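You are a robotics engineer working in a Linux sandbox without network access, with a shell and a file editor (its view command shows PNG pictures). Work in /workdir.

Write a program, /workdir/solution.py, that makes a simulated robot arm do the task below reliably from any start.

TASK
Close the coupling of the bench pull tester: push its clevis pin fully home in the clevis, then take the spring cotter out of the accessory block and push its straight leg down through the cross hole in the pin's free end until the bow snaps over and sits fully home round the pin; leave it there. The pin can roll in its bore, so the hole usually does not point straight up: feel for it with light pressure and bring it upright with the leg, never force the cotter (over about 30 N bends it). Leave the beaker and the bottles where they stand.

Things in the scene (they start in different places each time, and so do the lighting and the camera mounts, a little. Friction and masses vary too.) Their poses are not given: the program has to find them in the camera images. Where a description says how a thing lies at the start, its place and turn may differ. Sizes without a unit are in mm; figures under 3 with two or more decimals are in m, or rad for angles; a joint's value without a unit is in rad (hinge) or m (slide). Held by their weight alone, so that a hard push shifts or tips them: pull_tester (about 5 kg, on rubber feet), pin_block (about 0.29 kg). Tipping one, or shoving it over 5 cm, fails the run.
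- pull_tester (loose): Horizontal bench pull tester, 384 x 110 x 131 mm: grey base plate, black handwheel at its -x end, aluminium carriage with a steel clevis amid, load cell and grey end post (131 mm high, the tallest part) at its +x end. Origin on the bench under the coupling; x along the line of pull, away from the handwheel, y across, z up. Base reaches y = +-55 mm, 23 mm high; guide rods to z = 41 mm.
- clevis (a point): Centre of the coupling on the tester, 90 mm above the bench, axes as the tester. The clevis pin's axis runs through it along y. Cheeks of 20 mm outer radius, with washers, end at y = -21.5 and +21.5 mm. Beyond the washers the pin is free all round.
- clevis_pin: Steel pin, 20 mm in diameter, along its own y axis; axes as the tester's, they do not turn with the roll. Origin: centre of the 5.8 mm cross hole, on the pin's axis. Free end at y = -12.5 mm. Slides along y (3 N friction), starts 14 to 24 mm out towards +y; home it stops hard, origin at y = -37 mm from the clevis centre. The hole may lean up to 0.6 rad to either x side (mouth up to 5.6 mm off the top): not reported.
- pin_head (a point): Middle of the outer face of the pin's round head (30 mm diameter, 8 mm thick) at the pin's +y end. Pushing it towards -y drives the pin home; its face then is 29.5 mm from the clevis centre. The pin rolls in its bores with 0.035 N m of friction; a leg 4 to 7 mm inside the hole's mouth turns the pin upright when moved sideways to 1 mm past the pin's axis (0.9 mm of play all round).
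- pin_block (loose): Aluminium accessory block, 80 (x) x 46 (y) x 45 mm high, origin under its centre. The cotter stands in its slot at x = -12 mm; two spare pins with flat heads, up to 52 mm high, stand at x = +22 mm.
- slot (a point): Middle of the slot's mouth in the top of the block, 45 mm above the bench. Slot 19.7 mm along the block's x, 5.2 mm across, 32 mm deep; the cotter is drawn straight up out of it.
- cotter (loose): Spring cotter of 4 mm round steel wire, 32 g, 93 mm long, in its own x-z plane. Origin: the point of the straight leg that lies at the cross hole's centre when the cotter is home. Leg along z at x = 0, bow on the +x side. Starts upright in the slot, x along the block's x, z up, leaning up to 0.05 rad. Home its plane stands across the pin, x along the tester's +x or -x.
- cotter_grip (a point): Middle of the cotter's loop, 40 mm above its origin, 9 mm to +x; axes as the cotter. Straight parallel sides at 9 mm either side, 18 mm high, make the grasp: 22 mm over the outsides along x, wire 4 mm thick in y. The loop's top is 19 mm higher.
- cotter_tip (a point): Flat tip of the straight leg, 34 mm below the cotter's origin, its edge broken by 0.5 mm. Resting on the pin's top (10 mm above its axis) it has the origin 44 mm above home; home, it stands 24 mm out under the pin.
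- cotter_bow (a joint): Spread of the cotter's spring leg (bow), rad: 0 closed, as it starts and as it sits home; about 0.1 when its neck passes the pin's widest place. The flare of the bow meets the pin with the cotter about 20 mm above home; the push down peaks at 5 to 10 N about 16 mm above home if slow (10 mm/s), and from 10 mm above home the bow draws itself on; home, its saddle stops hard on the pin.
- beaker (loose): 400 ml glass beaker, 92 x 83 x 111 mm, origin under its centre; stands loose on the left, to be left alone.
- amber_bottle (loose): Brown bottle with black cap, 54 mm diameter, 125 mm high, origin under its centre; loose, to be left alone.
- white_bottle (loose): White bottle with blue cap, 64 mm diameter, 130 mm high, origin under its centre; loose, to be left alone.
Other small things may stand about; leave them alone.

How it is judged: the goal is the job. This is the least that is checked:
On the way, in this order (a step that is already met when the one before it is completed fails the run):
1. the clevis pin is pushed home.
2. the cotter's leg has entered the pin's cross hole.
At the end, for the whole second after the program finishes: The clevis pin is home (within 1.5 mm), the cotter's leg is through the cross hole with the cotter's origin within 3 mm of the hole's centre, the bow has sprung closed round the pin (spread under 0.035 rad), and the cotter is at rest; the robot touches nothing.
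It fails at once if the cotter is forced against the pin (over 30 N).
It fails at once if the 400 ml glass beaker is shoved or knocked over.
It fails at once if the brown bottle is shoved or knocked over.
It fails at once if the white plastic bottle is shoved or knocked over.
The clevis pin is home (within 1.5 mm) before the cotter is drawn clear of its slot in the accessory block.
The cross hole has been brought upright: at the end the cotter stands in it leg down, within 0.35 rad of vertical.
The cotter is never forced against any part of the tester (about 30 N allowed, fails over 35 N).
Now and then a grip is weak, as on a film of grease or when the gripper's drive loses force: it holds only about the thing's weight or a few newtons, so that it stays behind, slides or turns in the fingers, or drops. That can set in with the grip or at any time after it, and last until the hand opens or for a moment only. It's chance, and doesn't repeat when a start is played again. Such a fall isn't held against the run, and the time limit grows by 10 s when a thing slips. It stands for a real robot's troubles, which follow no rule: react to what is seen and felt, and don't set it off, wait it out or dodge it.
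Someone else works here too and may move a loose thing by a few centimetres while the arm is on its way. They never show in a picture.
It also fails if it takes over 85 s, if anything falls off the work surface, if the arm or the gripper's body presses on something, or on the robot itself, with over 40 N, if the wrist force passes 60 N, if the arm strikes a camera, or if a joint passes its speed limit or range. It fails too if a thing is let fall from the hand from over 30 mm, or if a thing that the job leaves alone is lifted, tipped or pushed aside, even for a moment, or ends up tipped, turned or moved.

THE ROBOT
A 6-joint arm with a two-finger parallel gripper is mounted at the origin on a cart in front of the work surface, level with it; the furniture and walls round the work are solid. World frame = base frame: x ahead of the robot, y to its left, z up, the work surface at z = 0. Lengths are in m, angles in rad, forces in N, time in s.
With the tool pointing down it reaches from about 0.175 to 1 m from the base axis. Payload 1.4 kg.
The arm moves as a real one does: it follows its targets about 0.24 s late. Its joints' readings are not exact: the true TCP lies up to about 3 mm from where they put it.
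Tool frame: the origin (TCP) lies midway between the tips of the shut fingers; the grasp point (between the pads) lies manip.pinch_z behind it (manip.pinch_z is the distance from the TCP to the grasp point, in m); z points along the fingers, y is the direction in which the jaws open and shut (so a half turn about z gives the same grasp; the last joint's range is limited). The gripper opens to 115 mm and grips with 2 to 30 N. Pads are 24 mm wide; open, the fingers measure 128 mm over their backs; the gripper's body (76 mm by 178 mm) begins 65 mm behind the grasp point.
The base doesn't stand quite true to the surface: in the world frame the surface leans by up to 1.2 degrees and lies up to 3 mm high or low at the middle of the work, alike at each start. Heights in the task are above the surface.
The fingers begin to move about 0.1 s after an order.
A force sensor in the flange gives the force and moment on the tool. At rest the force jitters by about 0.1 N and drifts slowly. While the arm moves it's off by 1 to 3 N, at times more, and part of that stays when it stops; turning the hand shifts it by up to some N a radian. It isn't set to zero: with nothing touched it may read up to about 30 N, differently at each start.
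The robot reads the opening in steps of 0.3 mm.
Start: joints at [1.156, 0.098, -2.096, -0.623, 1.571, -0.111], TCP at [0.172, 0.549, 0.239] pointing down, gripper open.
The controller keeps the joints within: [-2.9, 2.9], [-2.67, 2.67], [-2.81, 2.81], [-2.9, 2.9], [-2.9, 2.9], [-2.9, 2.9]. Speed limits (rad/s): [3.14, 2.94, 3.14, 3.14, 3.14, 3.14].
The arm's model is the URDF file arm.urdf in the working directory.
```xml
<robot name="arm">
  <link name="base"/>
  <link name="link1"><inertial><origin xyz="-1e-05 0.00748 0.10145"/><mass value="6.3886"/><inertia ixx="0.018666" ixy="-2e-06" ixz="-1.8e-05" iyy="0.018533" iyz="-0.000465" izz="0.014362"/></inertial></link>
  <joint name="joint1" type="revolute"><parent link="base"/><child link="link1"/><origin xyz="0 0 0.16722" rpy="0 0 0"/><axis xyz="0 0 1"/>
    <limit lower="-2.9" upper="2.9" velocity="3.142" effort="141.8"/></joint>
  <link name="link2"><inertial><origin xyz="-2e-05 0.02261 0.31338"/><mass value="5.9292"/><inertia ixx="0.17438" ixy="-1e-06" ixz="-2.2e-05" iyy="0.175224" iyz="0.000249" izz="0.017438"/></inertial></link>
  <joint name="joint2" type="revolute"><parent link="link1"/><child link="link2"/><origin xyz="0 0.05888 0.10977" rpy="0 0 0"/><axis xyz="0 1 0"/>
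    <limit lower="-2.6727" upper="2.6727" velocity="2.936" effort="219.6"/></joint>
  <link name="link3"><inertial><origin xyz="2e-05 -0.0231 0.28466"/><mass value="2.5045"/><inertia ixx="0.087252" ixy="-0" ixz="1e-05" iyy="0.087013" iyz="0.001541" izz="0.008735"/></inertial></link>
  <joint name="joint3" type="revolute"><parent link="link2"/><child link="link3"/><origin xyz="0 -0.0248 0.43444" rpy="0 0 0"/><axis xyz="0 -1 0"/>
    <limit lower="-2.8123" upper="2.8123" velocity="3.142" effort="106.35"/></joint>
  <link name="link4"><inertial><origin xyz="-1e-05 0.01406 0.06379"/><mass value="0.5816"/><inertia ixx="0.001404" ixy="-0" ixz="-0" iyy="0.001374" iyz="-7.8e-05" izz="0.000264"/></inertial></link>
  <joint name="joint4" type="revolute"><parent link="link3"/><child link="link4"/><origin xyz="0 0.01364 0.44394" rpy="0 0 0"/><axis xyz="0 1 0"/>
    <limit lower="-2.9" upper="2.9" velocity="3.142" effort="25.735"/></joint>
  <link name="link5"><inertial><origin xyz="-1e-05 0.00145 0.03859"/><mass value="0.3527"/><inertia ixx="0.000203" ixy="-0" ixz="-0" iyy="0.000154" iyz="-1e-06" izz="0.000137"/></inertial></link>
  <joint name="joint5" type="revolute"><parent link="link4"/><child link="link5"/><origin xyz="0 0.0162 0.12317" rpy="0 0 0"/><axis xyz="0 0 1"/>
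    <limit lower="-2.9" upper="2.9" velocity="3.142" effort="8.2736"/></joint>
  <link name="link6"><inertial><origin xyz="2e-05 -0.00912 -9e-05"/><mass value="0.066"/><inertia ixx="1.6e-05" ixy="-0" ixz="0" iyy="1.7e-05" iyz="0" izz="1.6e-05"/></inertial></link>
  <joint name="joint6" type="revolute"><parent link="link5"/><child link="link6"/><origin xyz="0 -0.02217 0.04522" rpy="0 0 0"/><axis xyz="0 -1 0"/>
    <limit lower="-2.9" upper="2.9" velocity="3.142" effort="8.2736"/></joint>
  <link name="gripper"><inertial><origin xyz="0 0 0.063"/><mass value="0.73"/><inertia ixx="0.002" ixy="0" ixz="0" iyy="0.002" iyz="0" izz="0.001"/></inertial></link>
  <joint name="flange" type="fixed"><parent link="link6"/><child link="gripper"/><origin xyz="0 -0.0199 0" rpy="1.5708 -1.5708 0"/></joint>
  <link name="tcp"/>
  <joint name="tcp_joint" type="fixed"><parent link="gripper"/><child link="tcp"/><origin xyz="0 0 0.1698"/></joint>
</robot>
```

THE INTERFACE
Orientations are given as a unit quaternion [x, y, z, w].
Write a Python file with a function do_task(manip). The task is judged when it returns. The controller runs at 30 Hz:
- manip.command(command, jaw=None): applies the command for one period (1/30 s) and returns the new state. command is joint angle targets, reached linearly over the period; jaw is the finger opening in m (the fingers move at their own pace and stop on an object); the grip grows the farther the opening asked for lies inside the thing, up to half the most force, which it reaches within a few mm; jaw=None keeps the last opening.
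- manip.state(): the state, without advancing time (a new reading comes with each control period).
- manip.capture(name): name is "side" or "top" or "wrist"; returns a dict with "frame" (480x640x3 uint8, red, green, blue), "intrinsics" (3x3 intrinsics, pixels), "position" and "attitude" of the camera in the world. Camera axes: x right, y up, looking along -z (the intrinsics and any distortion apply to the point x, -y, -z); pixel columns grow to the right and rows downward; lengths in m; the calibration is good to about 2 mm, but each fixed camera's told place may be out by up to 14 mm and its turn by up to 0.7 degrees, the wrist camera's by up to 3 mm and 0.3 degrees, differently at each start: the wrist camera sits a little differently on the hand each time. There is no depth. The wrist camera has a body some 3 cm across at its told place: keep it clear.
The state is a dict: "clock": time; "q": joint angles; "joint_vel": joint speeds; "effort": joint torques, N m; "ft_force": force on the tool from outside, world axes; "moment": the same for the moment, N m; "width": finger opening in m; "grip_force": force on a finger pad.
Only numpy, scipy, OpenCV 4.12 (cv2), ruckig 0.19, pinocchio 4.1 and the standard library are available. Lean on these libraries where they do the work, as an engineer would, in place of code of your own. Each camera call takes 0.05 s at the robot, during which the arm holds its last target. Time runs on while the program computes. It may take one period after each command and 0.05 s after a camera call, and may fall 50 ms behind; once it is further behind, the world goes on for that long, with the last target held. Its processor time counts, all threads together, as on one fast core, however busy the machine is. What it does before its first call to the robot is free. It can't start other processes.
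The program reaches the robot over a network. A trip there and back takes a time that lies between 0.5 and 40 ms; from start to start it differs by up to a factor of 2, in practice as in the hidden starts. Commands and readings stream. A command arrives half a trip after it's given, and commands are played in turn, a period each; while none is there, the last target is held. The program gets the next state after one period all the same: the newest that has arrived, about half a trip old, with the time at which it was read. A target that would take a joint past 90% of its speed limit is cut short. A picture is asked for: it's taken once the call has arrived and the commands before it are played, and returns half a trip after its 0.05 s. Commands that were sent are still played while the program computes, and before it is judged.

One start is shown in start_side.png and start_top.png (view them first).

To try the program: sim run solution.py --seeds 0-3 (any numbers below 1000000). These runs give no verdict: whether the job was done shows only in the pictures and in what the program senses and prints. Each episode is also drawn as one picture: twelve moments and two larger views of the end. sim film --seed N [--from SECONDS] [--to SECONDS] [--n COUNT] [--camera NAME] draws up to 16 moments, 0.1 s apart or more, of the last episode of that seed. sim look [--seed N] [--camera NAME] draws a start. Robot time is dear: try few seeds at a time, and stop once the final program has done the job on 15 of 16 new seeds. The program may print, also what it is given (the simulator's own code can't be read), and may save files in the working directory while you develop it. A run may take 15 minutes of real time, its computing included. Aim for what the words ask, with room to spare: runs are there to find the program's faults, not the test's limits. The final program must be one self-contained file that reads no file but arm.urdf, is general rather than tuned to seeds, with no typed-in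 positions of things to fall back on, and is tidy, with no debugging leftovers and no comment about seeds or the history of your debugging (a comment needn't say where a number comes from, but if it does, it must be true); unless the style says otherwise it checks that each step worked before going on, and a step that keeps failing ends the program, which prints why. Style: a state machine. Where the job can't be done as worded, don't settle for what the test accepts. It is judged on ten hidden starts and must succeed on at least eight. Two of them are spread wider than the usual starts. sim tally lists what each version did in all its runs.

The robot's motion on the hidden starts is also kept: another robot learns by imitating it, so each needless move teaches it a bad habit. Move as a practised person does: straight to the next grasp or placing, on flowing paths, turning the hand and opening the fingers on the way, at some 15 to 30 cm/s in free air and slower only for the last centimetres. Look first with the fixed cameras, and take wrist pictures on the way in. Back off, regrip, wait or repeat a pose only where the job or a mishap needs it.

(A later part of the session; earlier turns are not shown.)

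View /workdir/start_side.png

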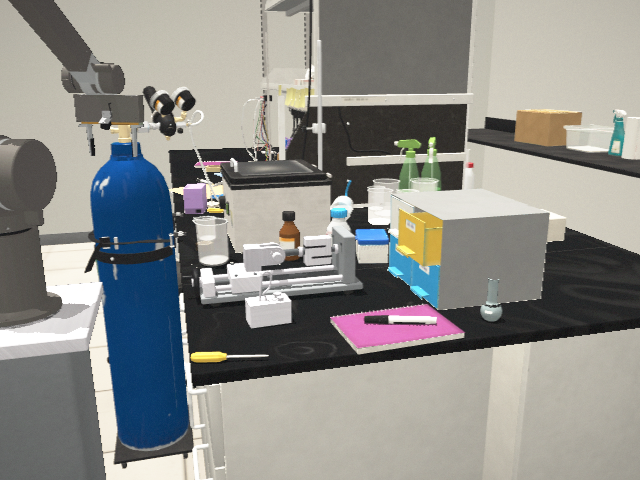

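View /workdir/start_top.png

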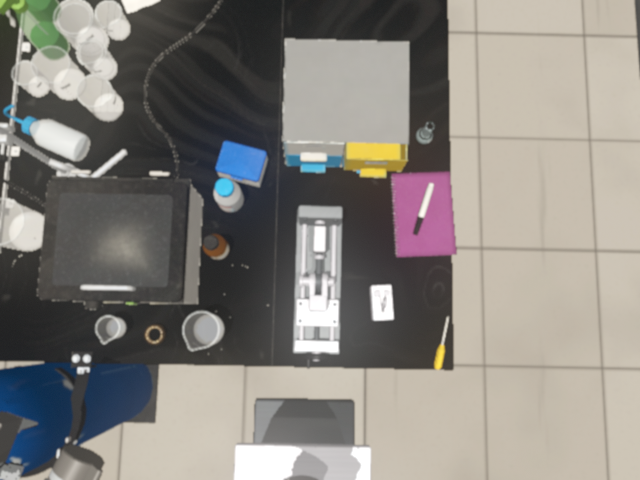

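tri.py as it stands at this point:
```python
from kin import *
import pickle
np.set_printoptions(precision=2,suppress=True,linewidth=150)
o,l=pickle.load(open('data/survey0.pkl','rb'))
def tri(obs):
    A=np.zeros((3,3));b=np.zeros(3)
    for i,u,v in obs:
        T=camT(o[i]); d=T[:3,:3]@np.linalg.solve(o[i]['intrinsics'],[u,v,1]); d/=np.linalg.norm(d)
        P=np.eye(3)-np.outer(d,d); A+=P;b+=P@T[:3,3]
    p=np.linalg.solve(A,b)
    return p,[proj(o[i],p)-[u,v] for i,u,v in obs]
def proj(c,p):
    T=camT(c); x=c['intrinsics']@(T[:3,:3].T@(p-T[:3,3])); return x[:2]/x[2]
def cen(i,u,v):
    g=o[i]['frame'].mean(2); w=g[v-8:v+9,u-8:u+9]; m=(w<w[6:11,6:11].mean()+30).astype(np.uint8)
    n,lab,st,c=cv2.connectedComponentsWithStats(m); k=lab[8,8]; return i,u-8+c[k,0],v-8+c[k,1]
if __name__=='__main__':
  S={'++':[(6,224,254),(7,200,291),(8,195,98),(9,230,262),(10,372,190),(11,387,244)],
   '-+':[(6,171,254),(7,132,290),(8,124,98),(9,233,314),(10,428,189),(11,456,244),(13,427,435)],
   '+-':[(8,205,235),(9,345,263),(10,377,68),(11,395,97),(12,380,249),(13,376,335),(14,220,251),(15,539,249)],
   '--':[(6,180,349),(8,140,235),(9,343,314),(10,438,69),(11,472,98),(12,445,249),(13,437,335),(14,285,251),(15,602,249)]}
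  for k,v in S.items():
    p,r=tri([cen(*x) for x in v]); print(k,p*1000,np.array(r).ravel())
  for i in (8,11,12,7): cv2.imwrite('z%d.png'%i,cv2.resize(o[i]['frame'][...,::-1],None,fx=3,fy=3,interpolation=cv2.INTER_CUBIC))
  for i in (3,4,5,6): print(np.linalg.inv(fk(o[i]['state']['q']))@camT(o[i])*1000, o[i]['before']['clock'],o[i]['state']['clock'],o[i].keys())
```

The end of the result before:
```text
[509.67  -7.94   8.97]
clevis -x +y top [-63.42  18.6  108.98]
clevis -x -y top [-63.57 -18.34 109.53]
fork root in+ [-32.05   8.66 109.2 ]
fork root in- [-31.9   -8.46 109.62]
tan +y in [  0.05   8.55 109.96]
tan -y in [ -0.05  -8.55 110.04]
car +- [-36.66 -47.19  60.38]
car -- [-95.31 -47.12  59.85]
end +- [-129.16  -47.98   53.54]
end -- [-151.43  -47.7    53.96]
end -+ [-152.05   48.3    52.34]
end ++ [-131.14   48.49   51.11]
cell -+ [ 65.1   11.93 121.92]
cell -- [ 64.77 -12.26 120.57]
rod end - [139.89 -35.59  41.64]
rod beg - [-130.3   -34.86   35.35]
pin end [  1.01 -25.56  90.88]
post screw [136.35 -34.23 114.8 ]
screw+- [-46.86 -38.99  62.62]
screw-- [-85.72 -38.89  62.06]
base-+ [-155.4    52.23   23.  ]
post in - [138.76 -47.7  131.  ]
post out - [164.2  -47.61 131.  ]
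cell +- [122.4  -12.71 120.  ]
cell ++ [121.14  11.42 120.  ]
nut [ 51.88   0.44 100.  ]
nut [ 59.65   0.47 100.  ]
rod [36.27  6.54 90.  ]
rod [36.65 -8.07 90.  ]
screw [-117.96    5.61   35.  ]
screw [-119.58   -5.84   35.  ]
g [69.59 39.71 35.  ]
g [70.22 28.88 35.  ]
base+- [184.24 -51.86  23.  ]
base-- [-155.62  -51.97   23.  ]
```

```bash
cd /workdir; cat > dyn.py <<'E'
from tri import *
from scipy.optimize import least_squares
from scipy.signal import lfilter
np.set_printoptions(precision=4)
Q=np.array([a for a,s in l]);S=np.array([s['q'] for a,s in l]);t=np.array([s['clock'] for a,s in l]);Fo=np.array([s['ft_force'] for a,s in l])
for i in range(0,75,2): print(i,round(t[i],3),Q[i,0].round(4),S[i,0].round(4),(Q[i]-S[i]).round(4),Fo[i].round(1))
print(np.diff(t)[100:140])
import matplotlib
E
python dyn.py
```

```text
0 0.258 1.1555 1.1556 [-0.0001 -0.      0.      0.     -0.      0.    ] [  4.6   8.8 -14.4]
2 0.325 1.1541 1.1556 [-0.0015 -0.0004 -0.0002  0.0001 -0.      0.0007] [  4.6   8.8 -14.4]
4 0.392 1.1492 1.1556 [-0.0063 -0.0016 -0.0011  0.0005  0.      0.0029] [  4.7   8.7 -14.5]
6 0.458 1.1393 1.1555 [-0.0162 -0.0042 -0.0027  0.0014 -0.      0.0076] [  4.5   8.5 -14.3]
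8 0.525 1.1234 1.1541 [-0.0307 -0.0082 -0.0053  0.0027 -0.      0.014 ] [  4.2   8.8 -15.2]
10 0.592 1.101 1.1499 [-0.0489 -0.0136 -0.0084  0.0046 -0.      0.0222] [  3.3   9.4 -15.5]
12 0.658 1.072 1.1417 [-0.0697 -0.0192 -0.0118  0.0062 -0.      0.0317] [  3.7   9.4 -14.4]
14 0.725 1.0369 1.1286 [-0.0917 -0.0247 -0.0154  0.0078 -0.      0.0418] [  3.4   8.2 -15. ]
16 0.792 0.9962 1.1098 [-0.1136 -0.03   -0.0191  0.0096 -0.      0.052 ] [  3.7   9.8 -15.3]
18 0.858 0.951 1.0853 [-0.1343 -0.0351 -0.0226  0.0114 -0.      0.0618] [  5.2   7.2 -14.7]
20 0.925 0.9023 1.0552 [-0.1528 -0.0397 -0.0258  0.013  -0.      0.0705] [  4.7   8.5 -15.9]
22 0.992 0.8516 1.0196 [-0.168  -0.0436 -0.0284  0.0143 -0.      0.0776] [  5.2   9.5 -15.3]
24 1.058 0.8001 0.9792 [-0.1791 -0.0464 -0.0303  0.0152 -0.      0.0829] [  5.4   9.8 -14.6]
26 1.125 0.7494 0.9349 [-0.1856 -0.048  -0.0314  0.0158 -0.      0.086 ] [  6.    9.4 -14.6]
28 1.192 0.7007 0.8877 [-0.187  -0.0483 -0.0316  0.0159 -0.      0.0869] [  7.1   8.1 -14.8]
30 1.258 0.6555 0.8388 [-0.1833 -0.0472 -0.031   0.0157 -0.      0.0855] [  6.5   8.1 -14.6]
32 1.325 0.6148 0.7896 [-0.1748 -0.0449 -0.0295  0.015   0.      0.0818] [  6.2   7.7 -15. ]
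34 1.392 0.5796 0.7413 [-0.1617 -0.0414 -0.0273  0.0139  0.      0.076 ] [  7.9   8.5 -15.3]
36 1.458 0.5507 0.6953 [-0.1447 -0.0369 -0.0244  0.0126  0.      0.0684] [  8.5   6.2 -15.6]
38 1.525 0.5283 0.6528 [-0.1246 -0.0317 -0.021   0.0109  0.      0.0593] [  7.7   7.1 -14. ]
40 1.592 0.5123 0.6147 [-0.1024 -0.0259 -0.0172  0.0091  0.      0.0492] [  8.3   7.2 -13.9]
42 1.658 0.5024 0.5819 [-0.0795 -0.0199 -0.0133  0.0072  0.      0.0387] [  9.4   5.8 -14. ]
44 1.725 0.4976 0.5549 [-0.0573 -0.0142 -0.0095  0.0053  0.      0.0286] [  9.5   6.3 -15.2]
46 1.792 0.4961 0.5338 [-0.0377 -0.0091 -0.0062  0.0037  0.      0.0195] [  8.2   5.7 -15. ]
48 1.858 0.4961 0.5189 [-0.0228 -0.0053 -0.0037  0.0024  0.      0.0124] [  9.7   4.2 -14.8]
50 1.925 0.4961 0.5095 [-0.0134 -0.003  -0.0022  0.0015  0.      0.0075] [ 10.2   5.5 -14.9]
52 1.992 0.4961 0.504 [-0.008  -0.0019 -0.0014  0.0009  0.      0.0045] [  9.4   5.9 -14.7]
54 2.058 0.4961 0.5011 [-0.0051 -0.0014 -0.0009  0.0005  0.      0.0026] [  9.1   5.6 -14.9]
56 2.125 0.4961 0.4996 [-0.0035 -0.0011 -0.0006  0.0003  0.      0.0015] [  8.5   5.5 -15.2]
58 2.192 0.4961 0.4987 [-0.0026 -0.0009 -0.0004  0.0002  0.      0.0008] [  8.7   5.5 -15.3]
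60 2.258 0.496 0.4981 [-0.002  -0.0007 -0.0003  0.0001  0.      0.0003] [  8.8   5.7 -15. ]
62 2.325 0.495 0.4976 [-0.0027 -0.0003 -0.0002 -0.0002  0.     -0.0032] [  8.7   5.6 -15.1]
64 2.392 0.4912 0.4972 [-0.006   0.0007 -0.0002 -0.001  -0.     -0.0146] [  8.8   5.5 -15.5]
66 2.458 0.4835 0.4966 [-0.0131  0.0024 -0.0002 -0.0027 -0.     -0.037 ] [  8.8   5.7 -15.2]
68 2.525 0.4711 0.495 [-0.0239  0.005  -0.0003 -0.0055 -0.     -0.0693] [  8.4   5.4 -14.9]
70 2.592 0.4536 0.4915 [-0.0379  0.0086 -0.0004 -0.0093 -0.     -0.1107] [  8.5   5.7 -14.8]
72 2.658 0.4311 0.4851 [-0.054   0.013  -0.0006 -0.013  -0.     -0.1586] [  8.7   5.8 -14.6]
74 2.725 0.4038 0.4751 [-0.0713  0.0172 -0.0008 -0.0165 -0.     -0.21  ] [  8.9   6.4 -15.8]
[0.0333 0.0334 0.0333 0.0333 0.0334 0.0333 0.0333 0.0334 0.0333 0.0333 0.0334 0.0333 0.0333 0.0334 0.0333 0.0333 0.0334 0.0333 0.0333 0.1167 0.0333
 0.0334 0.0333 0.0333 0.0334 0.0333 0.0333 0.0334 0.0333 0.0333 0.0334 0.0333 0.0333 0.0334 0.0333 0.0333 0.0334 0.0333 0.0333 0.0334]
Traceback (most recent call last):
  File "/workdir/dyn.py", line 8, in <module>
    import matplotlib
ModuleNotFoundError: No module named 'matplotlib'
```

```bash
cd /workdir; cat > core.py <<'E'
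import time
import cv2
import numpy as np
import pinocchio as pin
from scipy.spatial.transform import Rotation

cv2.setNumThreads(1)
X, Y, Z = np.eye(3)


def frame(position, rotation=None):
    T = np.eye(4)
    T[:3, 3] = position
    if rotation is not None:
        T[:3, :3] = rotation
    return T

def turn(rotvec):
    return cv2.Rodrigues(np.asarray(rotvec, float))[0]

def apply(T, points):
    return np.asarray(points, float) @ T[:3, :3].T + T[:3, 3]

def unit(v):
    return v / np.maximum(np.linalg.norm(v, axis=-1, keepdims=True), 1e-9)

def heading(T):
    return np.arctan2(T[1, 0], T[0, 0])

def wrap(angle):
    return (angle + np.pi) % (2 * np.pi) - np.pi

inv = np.linalg.inv

class Shape:
    """Edge samples of a solid built from boxes, cylinders and wires."""

    def __init__(self, spacing):
        self.spacing = spacing
        self.rows = np.zeros((0, 15))
        self.boxes, self.cylinders = [], []

    def _add(self, points, tangent, face1, face2, radius, side=0):
        rows = np.zeros((len(points), 15))
        rows[:, 0:3], rows[:, 3:6], rows[:, 6:9], rows[:, 9:12] = points, tangent, face1, face2
        rows[:, 12], rows[:, 13] = radius, side
        self.rows = np.vstack([self.rows, rows])

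    def _line(self, a, b):
        n = max(1, int(round(np.linalg.norm(b - a) / self.spacing)))
        return a + np.outer((np.arange(n) + 0.5) / n, b - a)

    def box(self, xs, ys, zs, radius=0.0):
        limits = np.array([xs, ys, zs], float)
        self.boxes.append(limits + [0.3 * radius, -0.3 * radius])
        inner = limits + [radius, -radius]
        for k in range(3):
            i, j = (k + 1) % 3, (k + 2) % 3
            for si in (0, 1):
                for sj in (0, 1):
                    ends = np.zeros((2, 3))
                    ends[:, k], ends[:, i], ends[:, j] = inner[k], inner[i, si], inner[j, sj]
                    axes = np.eye(3)
                    self._add(self._line(*ends), axes[k], (2 * si - 1) * axes[i], (2 * sj - 1) * axes[j], radius)

    def wire(self, path, radius):
        path = np.asarray(path, float)
        for a, b in zip(path, path[1:]):
            for side in (-1, 1):
                self._add(self._line(a, b), unit(b - a), 0, 0, radius, side)

    def cylinder(self, k, span, centre, radius, rims=(0, 1), sides=True):
        i, j = [a for a in range(3) if a != k]
        axes = np.eye(3)
        ends = np.zeros((2, 3))
        ends[:, k], ends[:, i], ends[:, j] = span, centre[0], centre[1]
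        self.cylinders.append((k, i, j, span, centre, radius))
        if sides:
            self.wire(ends, radius)
        angles = np.linspace(0, 2 * np.pi, max(8, int(6.3 * radius / min(self.spacing, 5))), endpoint=False)
        radial = np.outer(np.cos(angles), axes[i]) + np.outer(np.sin(angles), axes[j])
        for e in rims:
            self._add(ends[e] + radius * radial, np.cross(axes[k], radial), (2 * e - 1) * axes[k], radial, 0)

    def hidden(self, points, eye, margin=0.0):
        ray = eye - points
        ray = unit(np.where(np.abs(ray) < 1e-6, 1e-6, ray))
        out = np.zeros(len(points), bool)
        for limits in self.boxes:
            a, b = (limits[:, 0] - margin - points) / ray, (limits[:, 1] + margin - points) / ray
            enter, leave = np.minimum(a, b).max(1), np.maximum(a, b).min(1)
            out |= leave - np.maximum(enter, 0) > 1.0
        for k, i, j, span, centre, radius in self.cylinders:
            p, d = points[:, [i, j]] - centre, ray[:, [i, j]]
            dd, pd = (d * d).sum(1), (p * d).sum(1)
            root = np.sqrt(np.maximum(pd ** 2 - dd * ((p * p).sum(1) - (radius - 0.1 + margin) ** 2), 0))
            a, b = (span[0] - margin - points[:, k]) / ray[:, k], (span[1] + margin - points[:, k]) / ray[:, k]
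            enter = np.maximum((-pd - root) / dd, np.minimum(a, b))
            leave = np.minimum((-pd + root) / dd, np.maximum(a, b))
            out |= leave - np.maximum(enter, 0) > 1.0
        return out

    def outline(self, eye):
        """All samples as seen from eye: points, outward normals, tangents, visible, silhouette."""
        r = self.rows
        point, tangent, face1, face2, radius, side = r[:, :3], r[:, 3:6], r[:, 6:9], r[:, 9:12], r[:, 12], r[:, 13]
        view = eye - point
        front1, front2 = (face1 * view).sum(1) > 0, (face2 * view).sum(1) > 0
        normal = unit(np.cross(tangent, view))
        normal *= np.where(side != 0, side, np.sign((normal * (face1 + face2)).sum(1) + 1e-9))[:, None]
        rim = (side != 0) | (front1 ^ front2)
        crease = front1 & front2
        point = point + radius[:, None] * np.where(rim[:, None], normal, unit(face1 + face2))
        seen = (rim | (crease & (radius < 1.6))) & ~self.hidden(point, eye)
        return point, normal, seen, rim


class Picture:
    def __init__(self, shot):
        self.rgb = shot["frame"]
        self.K = np.asarray(shot["intrinsics"], float)
        axes = Rotation.from_quat(shot["attitude"]).as_matrix() @ np.diag([1.0, -1.0, -1.0])
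        self.pose = frame(1000 * np.asarray(shot["position"]), axes)
        self.grey = cv2.cvtColor(self.rgb, cv2.COLOR_RGB2GRAY).astype(np.float32)
        self.smooth = cv2.GaussianBlur(self.grey, (0, 0), 0.7)
        self.free = np.ones(self.grey.shape, np.uint8)

    def pixels(self, in_camera):
        return in_camera[..., :2] / in_camera[..., 2:] * self.K[0, 0] + self.K[:2, 2]

    def project(self, points):
        return self.pixels(apply(inv(self.pose), points))

    def sample(self, image, uv):
        uv = uv.astype(np.float32)
        return cv2.remap(image, uv[..., 0], uv[..., 1], cv2.INTER_LINEAR, borderMode=cv2.BORDER_REPLICATE)

    def usable(self, uv):
        u, v = np.round(uv).astype(int).T
        inside = (u > 3) & (u < 636) & (v > 3) & (v < 476)
        return inside & (self.free[v.clip(0, 479), u.clip(0, 639)] > 0)

    def edges(self, shape, pose):
        C = inv(self.pose) @ pose
        point, normal, seen, rim = shape.outline(inv(C)[:3, 3])
        uv = self.pixels(apply(C, point))
        along = self.pixels(apply(C, point + shape.rows[:, 3:6] * 0.5)) - uv
        out = self.pixels(apply(C, point + normal * 0.5)) - uv
        across = unit(along[:, ::-1] * [1, -1])
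        across *= np.sign((across * out).sum(1) + 1e-12)[:, None]
        return point, uv, across, seen & self.usable(uv), rim

    def find_edges(self, uv, across, reach, polarity=0):
        """Offset along each normal to the most plausible intensity step, and the step's strength."""
        steps = np.arange(-reach - 2, reach + 2.1, 0.5)
        line = uv[:, None] + steps[None, :, None] * across[:, None]
        along = across[:, None, ::-1] * [1.2, -1.2]
        profile = sum(self.sample(self.smooth, line + k * along) for k in (-1, 0, 1)) / 3
        slope = profile[:, :-2] - profile[:, 2:]
        slope = np.abs(slope) if polarity == 0 else np.maximum(polarity * slope, 0)
        mid, steps = slope[:, 1:-1], steps[2:-2]
        peak = (mid >= slope[:, :-2]) & (mid > slope[:, 2:])
        best = (peak * np.minimum(mid, 25) * np.exp(-(steps / reach) ** 2)).argmax(1)
        n = np.arange(len(uv))
        a, b, c = slope[n, best], slope[n, best + 1], slope[n, best + 2]
        offset = steps[best] + 0.5 * np.clip(0.5 * (a - c) / np.minimum(a - 2 * b + c, -1e-6), -0.5, 0.5)
        return offset, b * peak[n, best]
E
cat > ba.py <<'E'
from core import *
import pickle
np.set_printoptions(precision=2,suppress=True,linewidth=150)
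o,l=pickle.load(open('data/survey0.pkl','rb'))
p0=dict(bx0=-156,bx1=185,bz0=8,bz1=23,px0=138,px1=165,py=50,ex0=-152,ex1=-130,ey=49,ez=54,cx0=-96,cx1=-36,cy=48,cz=60,kx0=-64,kx1=-32,ky=19,ki=8.5,gy=35,gz=35,gr=6,sr=6,sz=35,
 lx0=64,lx1=123,ly=13,lz0=60,lz1=121,rr=7,nx0=52,nx1=60,nr=11,er=17,ew=8,s0=-86,s1=-46.5,sy=39,s_z=62,s_r=4,out=22,wr=15)
def tester(p,fix=None):
    globals().update(p); s=Shape(6)
    if fix is not None:
        it=iter(fix)
        def line(a,b):
            n=next(it); return a+np.outer((np.arange(n)+.5)/n,b-a)
        s._line=line
    else:
        s.ns=[]; ol=s._line
        def line(a,b):
            r=ol(a,b); s.ns.append(len(r)); return r
        s._line=line
    s.box((bx0,bx1),(-55,55),(bz0,bz1),3); s.box((px0,px1),(-py,py),(20,131),4); s.box((ex0,ex1),(-ey,ey),(20,ez),2)
    s.box((cx0,cx1),(-cy,cy),(26,cz),2.5); s.box((kx0,kx1),(-ky,ky),(55,110),1)
    s.box((lx0,lx1),(-ly,ly),(lz0,lz1),3)
    for g in (-1,1):
        ys=sorted((g*ki,g*ky)); s.box((kx1,0),ys,(70,110)); s.cylinder(1,ys,(0,90),20,sides=False)
        s.wire([(ex1,g*gy,gz),(px0,g*gy,gz)],gr); s.cylinders.append((0,1,2,(ex1,px0),(g*gy,gz),gr))
        for x in (s0,s1): s.cylinder(2,(58,s_z),(x,g*sy),s_r,rims=(1,),sides=False)
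    s.cylinder(0,(ex1,px0),(0,sz),sr,rims=()); s.cylinder(0,(18,lx0),(0,90),rr,rims=())
    s.cylinder(0,(nx0,nx1),(0,90),nr); s.cylinder(1,(-ew,ew),(0,90),er,rims=(),sides=True)
    s.cylinder(1,(-49.5+out,21.5+out),(0,90),10,rims=(0,)); s.cylinder(1,(21.5+out,29.5+out),(0,90),15)
    return s
def draw(pic,s,T,k=2):
    im=cv2.resize(pic.rgb[...,::-1],None,fx=k,fy=k,interpolation=cv2.INTER_CUBIC)
    _,uv,ac,ok,rim=pic.edges(s,T)
    for u in uv[ok]: cv2.circle(im,tuple(np.round((u+.5)*k-.5).astype(int)),1,(0,0,255),-1)
    return im
if __name__=='__main__':
  idx=[6,7,8,9,10,11,12,13,14,15,3,5]
  pics=[Picture(o[i]) for i in idx]
  for p,i in zip(pics,idx):
    m=inv(frame([77,14,-150.5],np.array([[0,-.95766,-.2879],[1,0,0],[0,-.2879,.95766]])));w=o[i]['state']['width']*500
    for g in(-1,1):
        pts=np.array([(x,g*(w+y),z) for x in(-15,15) for y,z in((-3,3),(9,3),(-3,-75),(28,-75))])
        cv2.fillConvexPoly(p.free,cv2.convexHull(p.pixels(apply(m,pts)).astype(np.int32)),0)
    p.free[440:]=0
  T0=frame([509.7,-7.9,9],turn([0,0,-.243])); Ts=[T0.copy() for i in idx]
  p=dict(p0); keys=list(p); ns=tester(p).ns
  for it,reach in enumerate([10,10,8,6,6,4,4,3,3,3,2,2,2,2,2]):
    s=tester(p,ns); free=it>=4
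    ds=[tester({**p,k:p[k]+.01},ns) for k in keys]
    n=len(keys)+6*len(idx); H=np.eye(n)*.05; g=np.zeros(n); rms=[]
    if not free: H[:len(keys),:len(keys)]+=np.eye(len(keys))*1e6
    else: g[:len(keys)]+=.05*np.array([p0[k]-p[k] for k in keys])
    for a,(pic,T) in enumerate(zip(pics,Ts)):
        P,uv,ac,ok,rim=pic.edges(s,T); off,st=pic.find_edges(uv[ok],ac[ok],reach)
        J=np.zeros((ok.sum(),n))
        if free:
          for j,d in enumerate(ds):
            if len(d.rows)==len(s.rows): J[:,j]=((pic.project(apply(T,d.outline(apply(inv(T),pic.pose[:3,3]))[0][ok]))-uv[ok])*ac[ok]).sum(1)/.01
        J[np.abs(J)>10]=0
        for j in range(6):
            e=np.zeros(6);e[j]=.01; J[:,len(keys)+6*a+j]=((pic.project(apply(T@frame(e[:3],turn(e[3:]/100)),P[ok]))-uv[ok])*ac[ok]).sum(1)/.01
        w=np.clip(st/12,0,1)/(1+(off/(reach/4))**2)**2*(st>3)
        H+=J.T@(w[:,None]*J); g+=J.T@(w*off); rms.append(np.median(np.abs(off)))
    dx=np.linalg.solve(H,g)
    for j,k in enumerate(keys): p[k]+=dx[j]
    for a in range(len(idx)): e=dx[len(keys)+6*a:][:6]; Ts[a]=Ts[a]@frame(e[:3],turn(e[3:]/100))
    print(it,np.array(rms))
  print({k:round(float(v),2) for k,v in p.items()})
  for i,T in zip(idx,Ts): print(i,apply(T,[0,0,90]),Rotation.from_matrix(T[:3,:3]).as_euler('xyz',degrees=True))
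  s=tester(p,ns)
  cv2.imwrite('v.png',np.vstack([np.hstack([draw(pics[a],s,Ts[a]) for a in r]) for r in ((2,3),(5,6))]))
E
python ba.py
```

View /workdir/v.png

```text
0 [1.93 2.95 1.4  1.85 4.35 3.61 1.64 1.74 2.28 3.04 4.74 2.88]
1 [1.23 2.05 1.1  1.3  3.89 3.18 1.29 1.32 1.85 2.08 4.52 1.7 ]
2 [1.03 1.4  1.04 1.09 2.64 2.75 1.25 1.2  1.29 1.24 3.08 1.11]
3 [0.97 1.13 0.99 0.94 1.94 2.28 1.32 1.03 1.04 1.1  2.73 1.  ]
4 [0.95 1.05 0.95 0.84 1.77 2.22 1.09 0.97 0.91 0.92 2.62 0.96]
5 [0.49 0.55 0.62 0.51 1.22 1.57 0.45 0.52 0.57 0.57 1.36 0.43]
6 [0.36 0.45 0.52 0.43 1.08 1.71 0.37 0.35 0.53 0.45 1.03 0.35]
7 [0.34 0.4  0.43 0.39 0.77 1.31 0.32 0.28 0.47 0.42 0.64 0.33]
8 [0.32 0.38 0.38 0.39 0.56 1.4  0.32 0.26 0.43 0.36 0.65 0.29]
9 [0.32 0.39 0.37 0.38 0.49 1.42 0.31 0.19 0.4  0.35 0.73 0.28]
10 [0.31 0.34 0.36 0.37 0.43 1.29 0.28 0.19 0.39 0.34 0.52 0.25]
11 [0.3  0.34 0.35 0.35 0.41 1.25 0.26 0.16 0.36 0.32 0.56 0.23]
12 [0.3  0.33 0.34 0.34 0.4  1.26 0.24 0.15 0.36 0.31 0.57 0.21]
13 [0.3  0.33 0.34 0.33 0.36 1.29 0.23 0.15 0.34 0.3  0.57 0.21]
14 [0.3  0.33 0.32 0.33 0.34 1.29 0.22 0.15 0.34 0.3  0.58 0.2 ]
{'bx0': -164.01, 'bx1': 185.43, 'bz0': 9.05, 'bz1': 22.47, 'px0': 137.35, 'px1': 169.32, 'py': 49.97, 'ex0': -158.96, 'ex1': -136.05, 'ey': 50.01, 'ez': 54.37, 'cx0': -100.61, 'cx1': -38.64, 'cy': 49.07, 'cz': 60.11, 'kx0': -66.43, 'kx1': -33.05, 'ky': 19.22, 'ki': 8.75, 'gy': 35.93, 'gz': 36.04, 'gr': 5.16, 'sr': 6.07, 'sz': 34.74, 'lx0': 65.43, 'lx1': 124.47, 'ly': 12.59, 'lz0': 58.79, 'lz1': 121.89, 'rr': 7.56, 'nx0': 52.36, 'nx1': 60.14, 'nr': 11.26, 'er': 18.84, 'ew': 8.0, 's0': -89.78, 's1': -49.75, 'sy': 40.06, 's_z': 61.67, 's_r': 3.99, 'out': 22.42, 'wr': 15.0}
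6 [509.54  -8.89  93.31] [ -0.26  -0.83 -14.14]
7 [509.75  -8.89  93.21] [ -0.23  -0.85 -14.13]
8 [509.89  -9.4   92.25] [ -0.24  -0.75 -14.13]
9 [508.2   -6.12  93.04] [  0.14  -1.02 -14.14]
10 [511.2   -4.24  92.87] [  0.11  -1.34 -14.12]
11 [510.69  -6.34  94.91] [  0.98  -1.63 -14.25]
12 [511.41  -4.4   92.91] [ -0.11  -1.35 -14.08]
13 [511.59  -4.76  93.17] [ -0.13  -1.32 -14.11]
14 [511.59  -4.75  93.54] [ -0.11  -1.68 -14.19]
15 [511.23  -4.12  92.36] [ -0.01  -1.41 -14.16]
3 [508.16  -2.37 102.85] [ -4.71  -0.92 -14.09]
5 [508.99  -8.58  93.2 ] [ -0.21  -0.82 -14.14]
```

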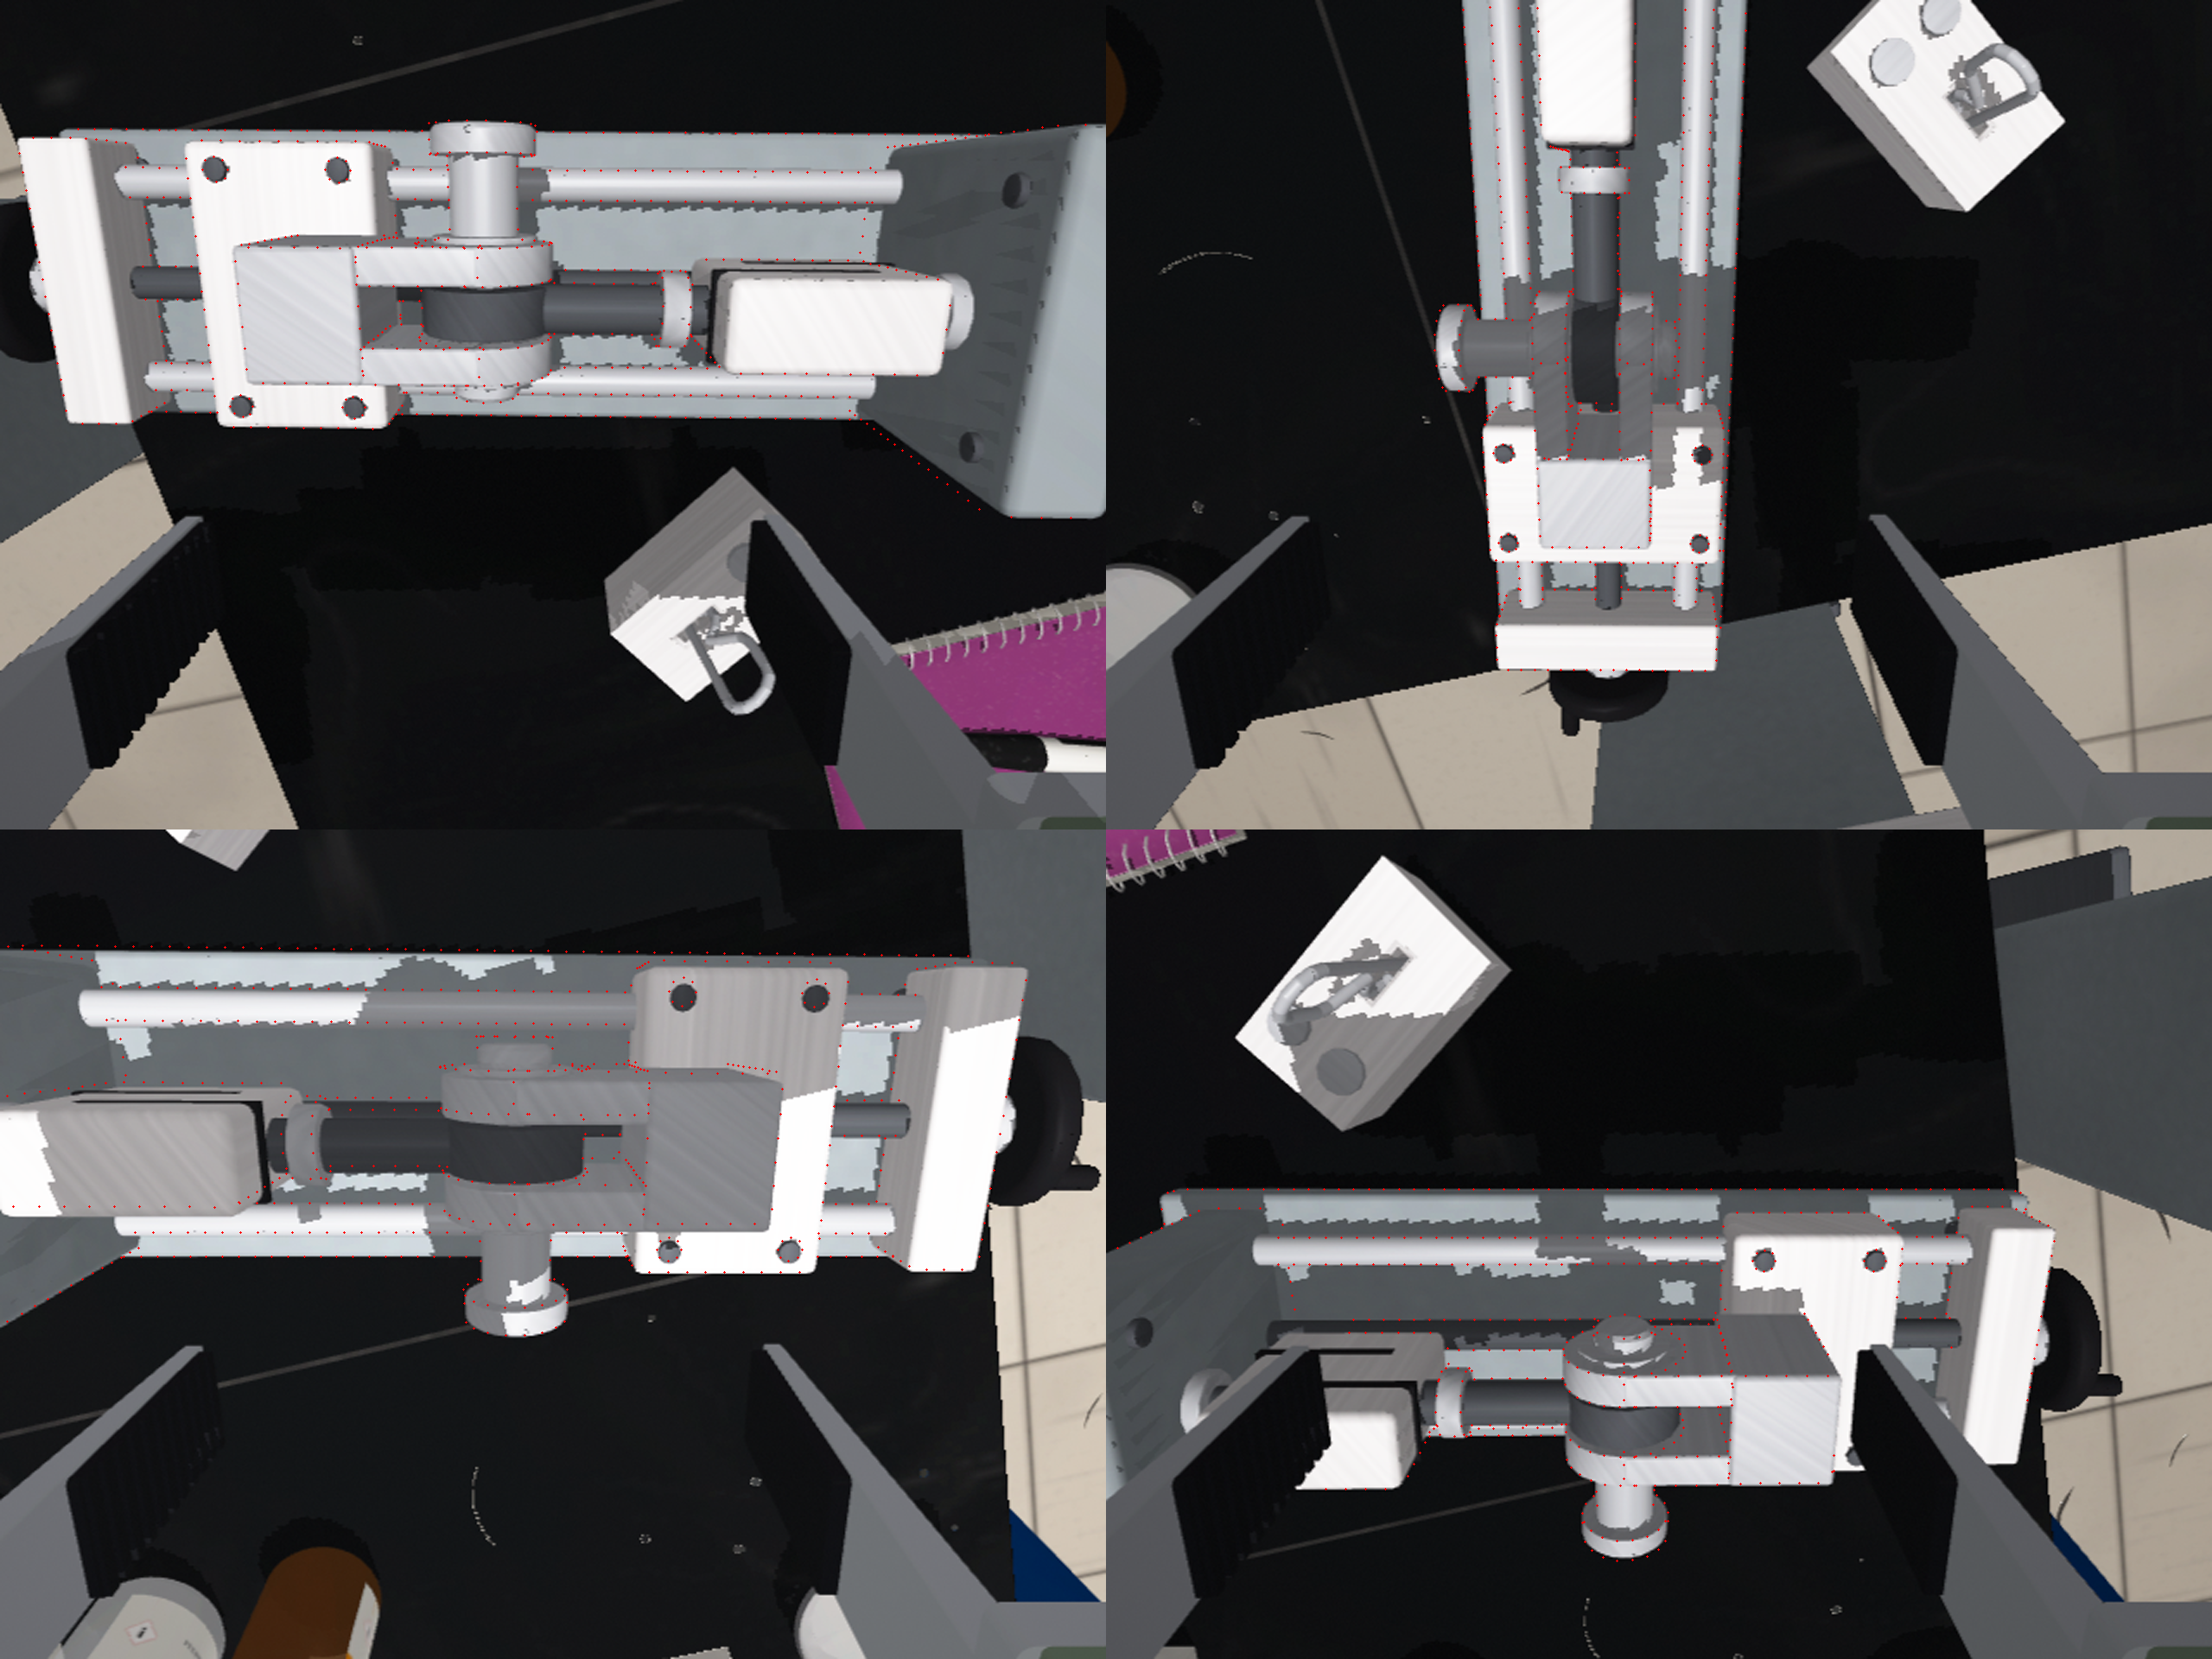

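```bash
cd /workdir; python - <<'E'
s=open('ba.py').read()
s=s.replace("def tester(p,","p0.update(bx0=-164,bx1=190,bz0=9,px0=143,px1=173,ex0=-159,ex1=-136,ey=50,ez=54,cx0=-101,cx1=-39,cy=49,kx0=-66,kx1=-33,ky=19.2,ki=8.75,gy=36,gz=35,gr=6,lx0=66,lx1=126,lz0=58,lz1=122,nx0=53,nx1=61,er=19,s0=-90,s1=-50,sy=40,s_z=61.5,out=22.4,ff=0,k1=0)\ndef tester(p,")
s=s.replace("idx=[6,7,8,9,10,11,12,13,14,15,3,5]","idx=[6,7,8,9,10,11,12,13,14,15,5]")
s=s.replace("Ts=[T0.copy() for i in idx]","Ts=[frame([509.7,-8.9,3] if i<9 else [508.2,-6,3] if i==9 else [511.4,-4.4,3],turn([0,0,-.2468])) for i in idx]")
s=s.replace("[10,10,8,6,6,4,4,3,3,3,2,2,2,2,2]","[6,6,5,5,5,5,4,4,4,4,3,3,3,2,2,2,2,2,2,2,2]")
s=s.replace("        J[np.abs(J)>10]=0","""        J[np.abs(J)>10]=0
        if free:
          r=(uv[ok]-pic.K[:2,2]); J[:,keys.index('ff')]=(r*ac[ok]).sum(1)*.01*0; J[:,keys.index('k1')]=(r*ac[ok]).sum(1)*(r*r).sum(1)/436**2*.01""")
s=s.replace("if __name__","""def pixels(self,c):
    x=c[...,:2]/c[...,2:]; return x*(1+.01*ff+.01*k1*(x*x).sum(-1,keepdims=True))*self.K[0,0]+self.K[:2,2]
if __name__""").replace("  idx=[6","  ff=k1=0;Picture.pixels=pixels\n  idx=[6").replace("    n=len(keys)+6","    s=tester(p,ns)\n    n=len(keys)+6")
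open('ba.py','w').write(s)
E
python ba.py | tail -14
```

View /workdir/v.png

```text
19 [0.29 0.3  0.26 0.31 0.28 0.27 0.25 0.21 0.27 0.27 0.21]
20 [0.28 0.31 0.26 0.32 0.28 0.27 0.24 0.2  0.26 0.27 0.22]
{'bx0': -165.22, 'bx1': 185.4, 'bz0': 8.86, 'bz1': 22.58, 'px0': 141.59, 'px1': 169.41, 'py': 50.01, 'ex0': -159.23, 'ex1': -135.13, 'ey': 49.99, 'ez': 54.56, 'cx0': -101.0, 'cx1': -38.9, 'cy': 49.01, 'cz': 60.0, 'kx0': -67.13, 'kx1': -33.23, 'ky': 19.25, 'ki': 8.75, 'gy': 36.02, 'gz': 36.22, 'gr': 5.15, 'sr': 6.08, 'sz': 34.77, 'lx0': 66.39, 'lx1': 124.41, 'ly': 12.92, 'lz0': 59.37, 'lz1': 121.46, 'rr': 7.6, 'nx0': 52.52, 'nx1': 60.21, 'nr': 11.0, 'er': 18.95, 'ew': 8.0, 's0': -90.07, 's1': -49.99, 'sy': 40.09, 's_z': 61.69, 's_r': 3.97, 'out': 22.47, 'wr': 15.0, 'ff': 0.0, 'k1': 0.16}
6 [509.58  -9.16  92.74] [ -0.24  -0.89 -14.12]
7 [509.77  -9.11  92.79] [ -0.23  -0.89 -14.12]
8 [510.04  -9.48  92.06] [ -0.25  -0.86 -14.11]
9 [508.19  -6.15  92.76] [  0.18  -1.13 -14.15]
10 [511.6   -4.12  92.32] [ -0.04  -1.2  -14.12]
11 [511.18  -4.06  92.44] [ -0.07  -1.29 -14.13]
12 [511.59  -4.27  92.54] [ -0.15  -1.38 -14.08]
13 [511.78  -4.43  92.62] [ -0.2   -1.34 -14.12]
14 [511.57  -4.8   93.54] [ -0.03  -1.36 -14.11]
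15 [511.26  -3.96  91.98] [ -0.03  -1.48 -14.18]
5 [509.07  -8.94  92.6 ] [ -0.18  -0.81 -14.13]
```

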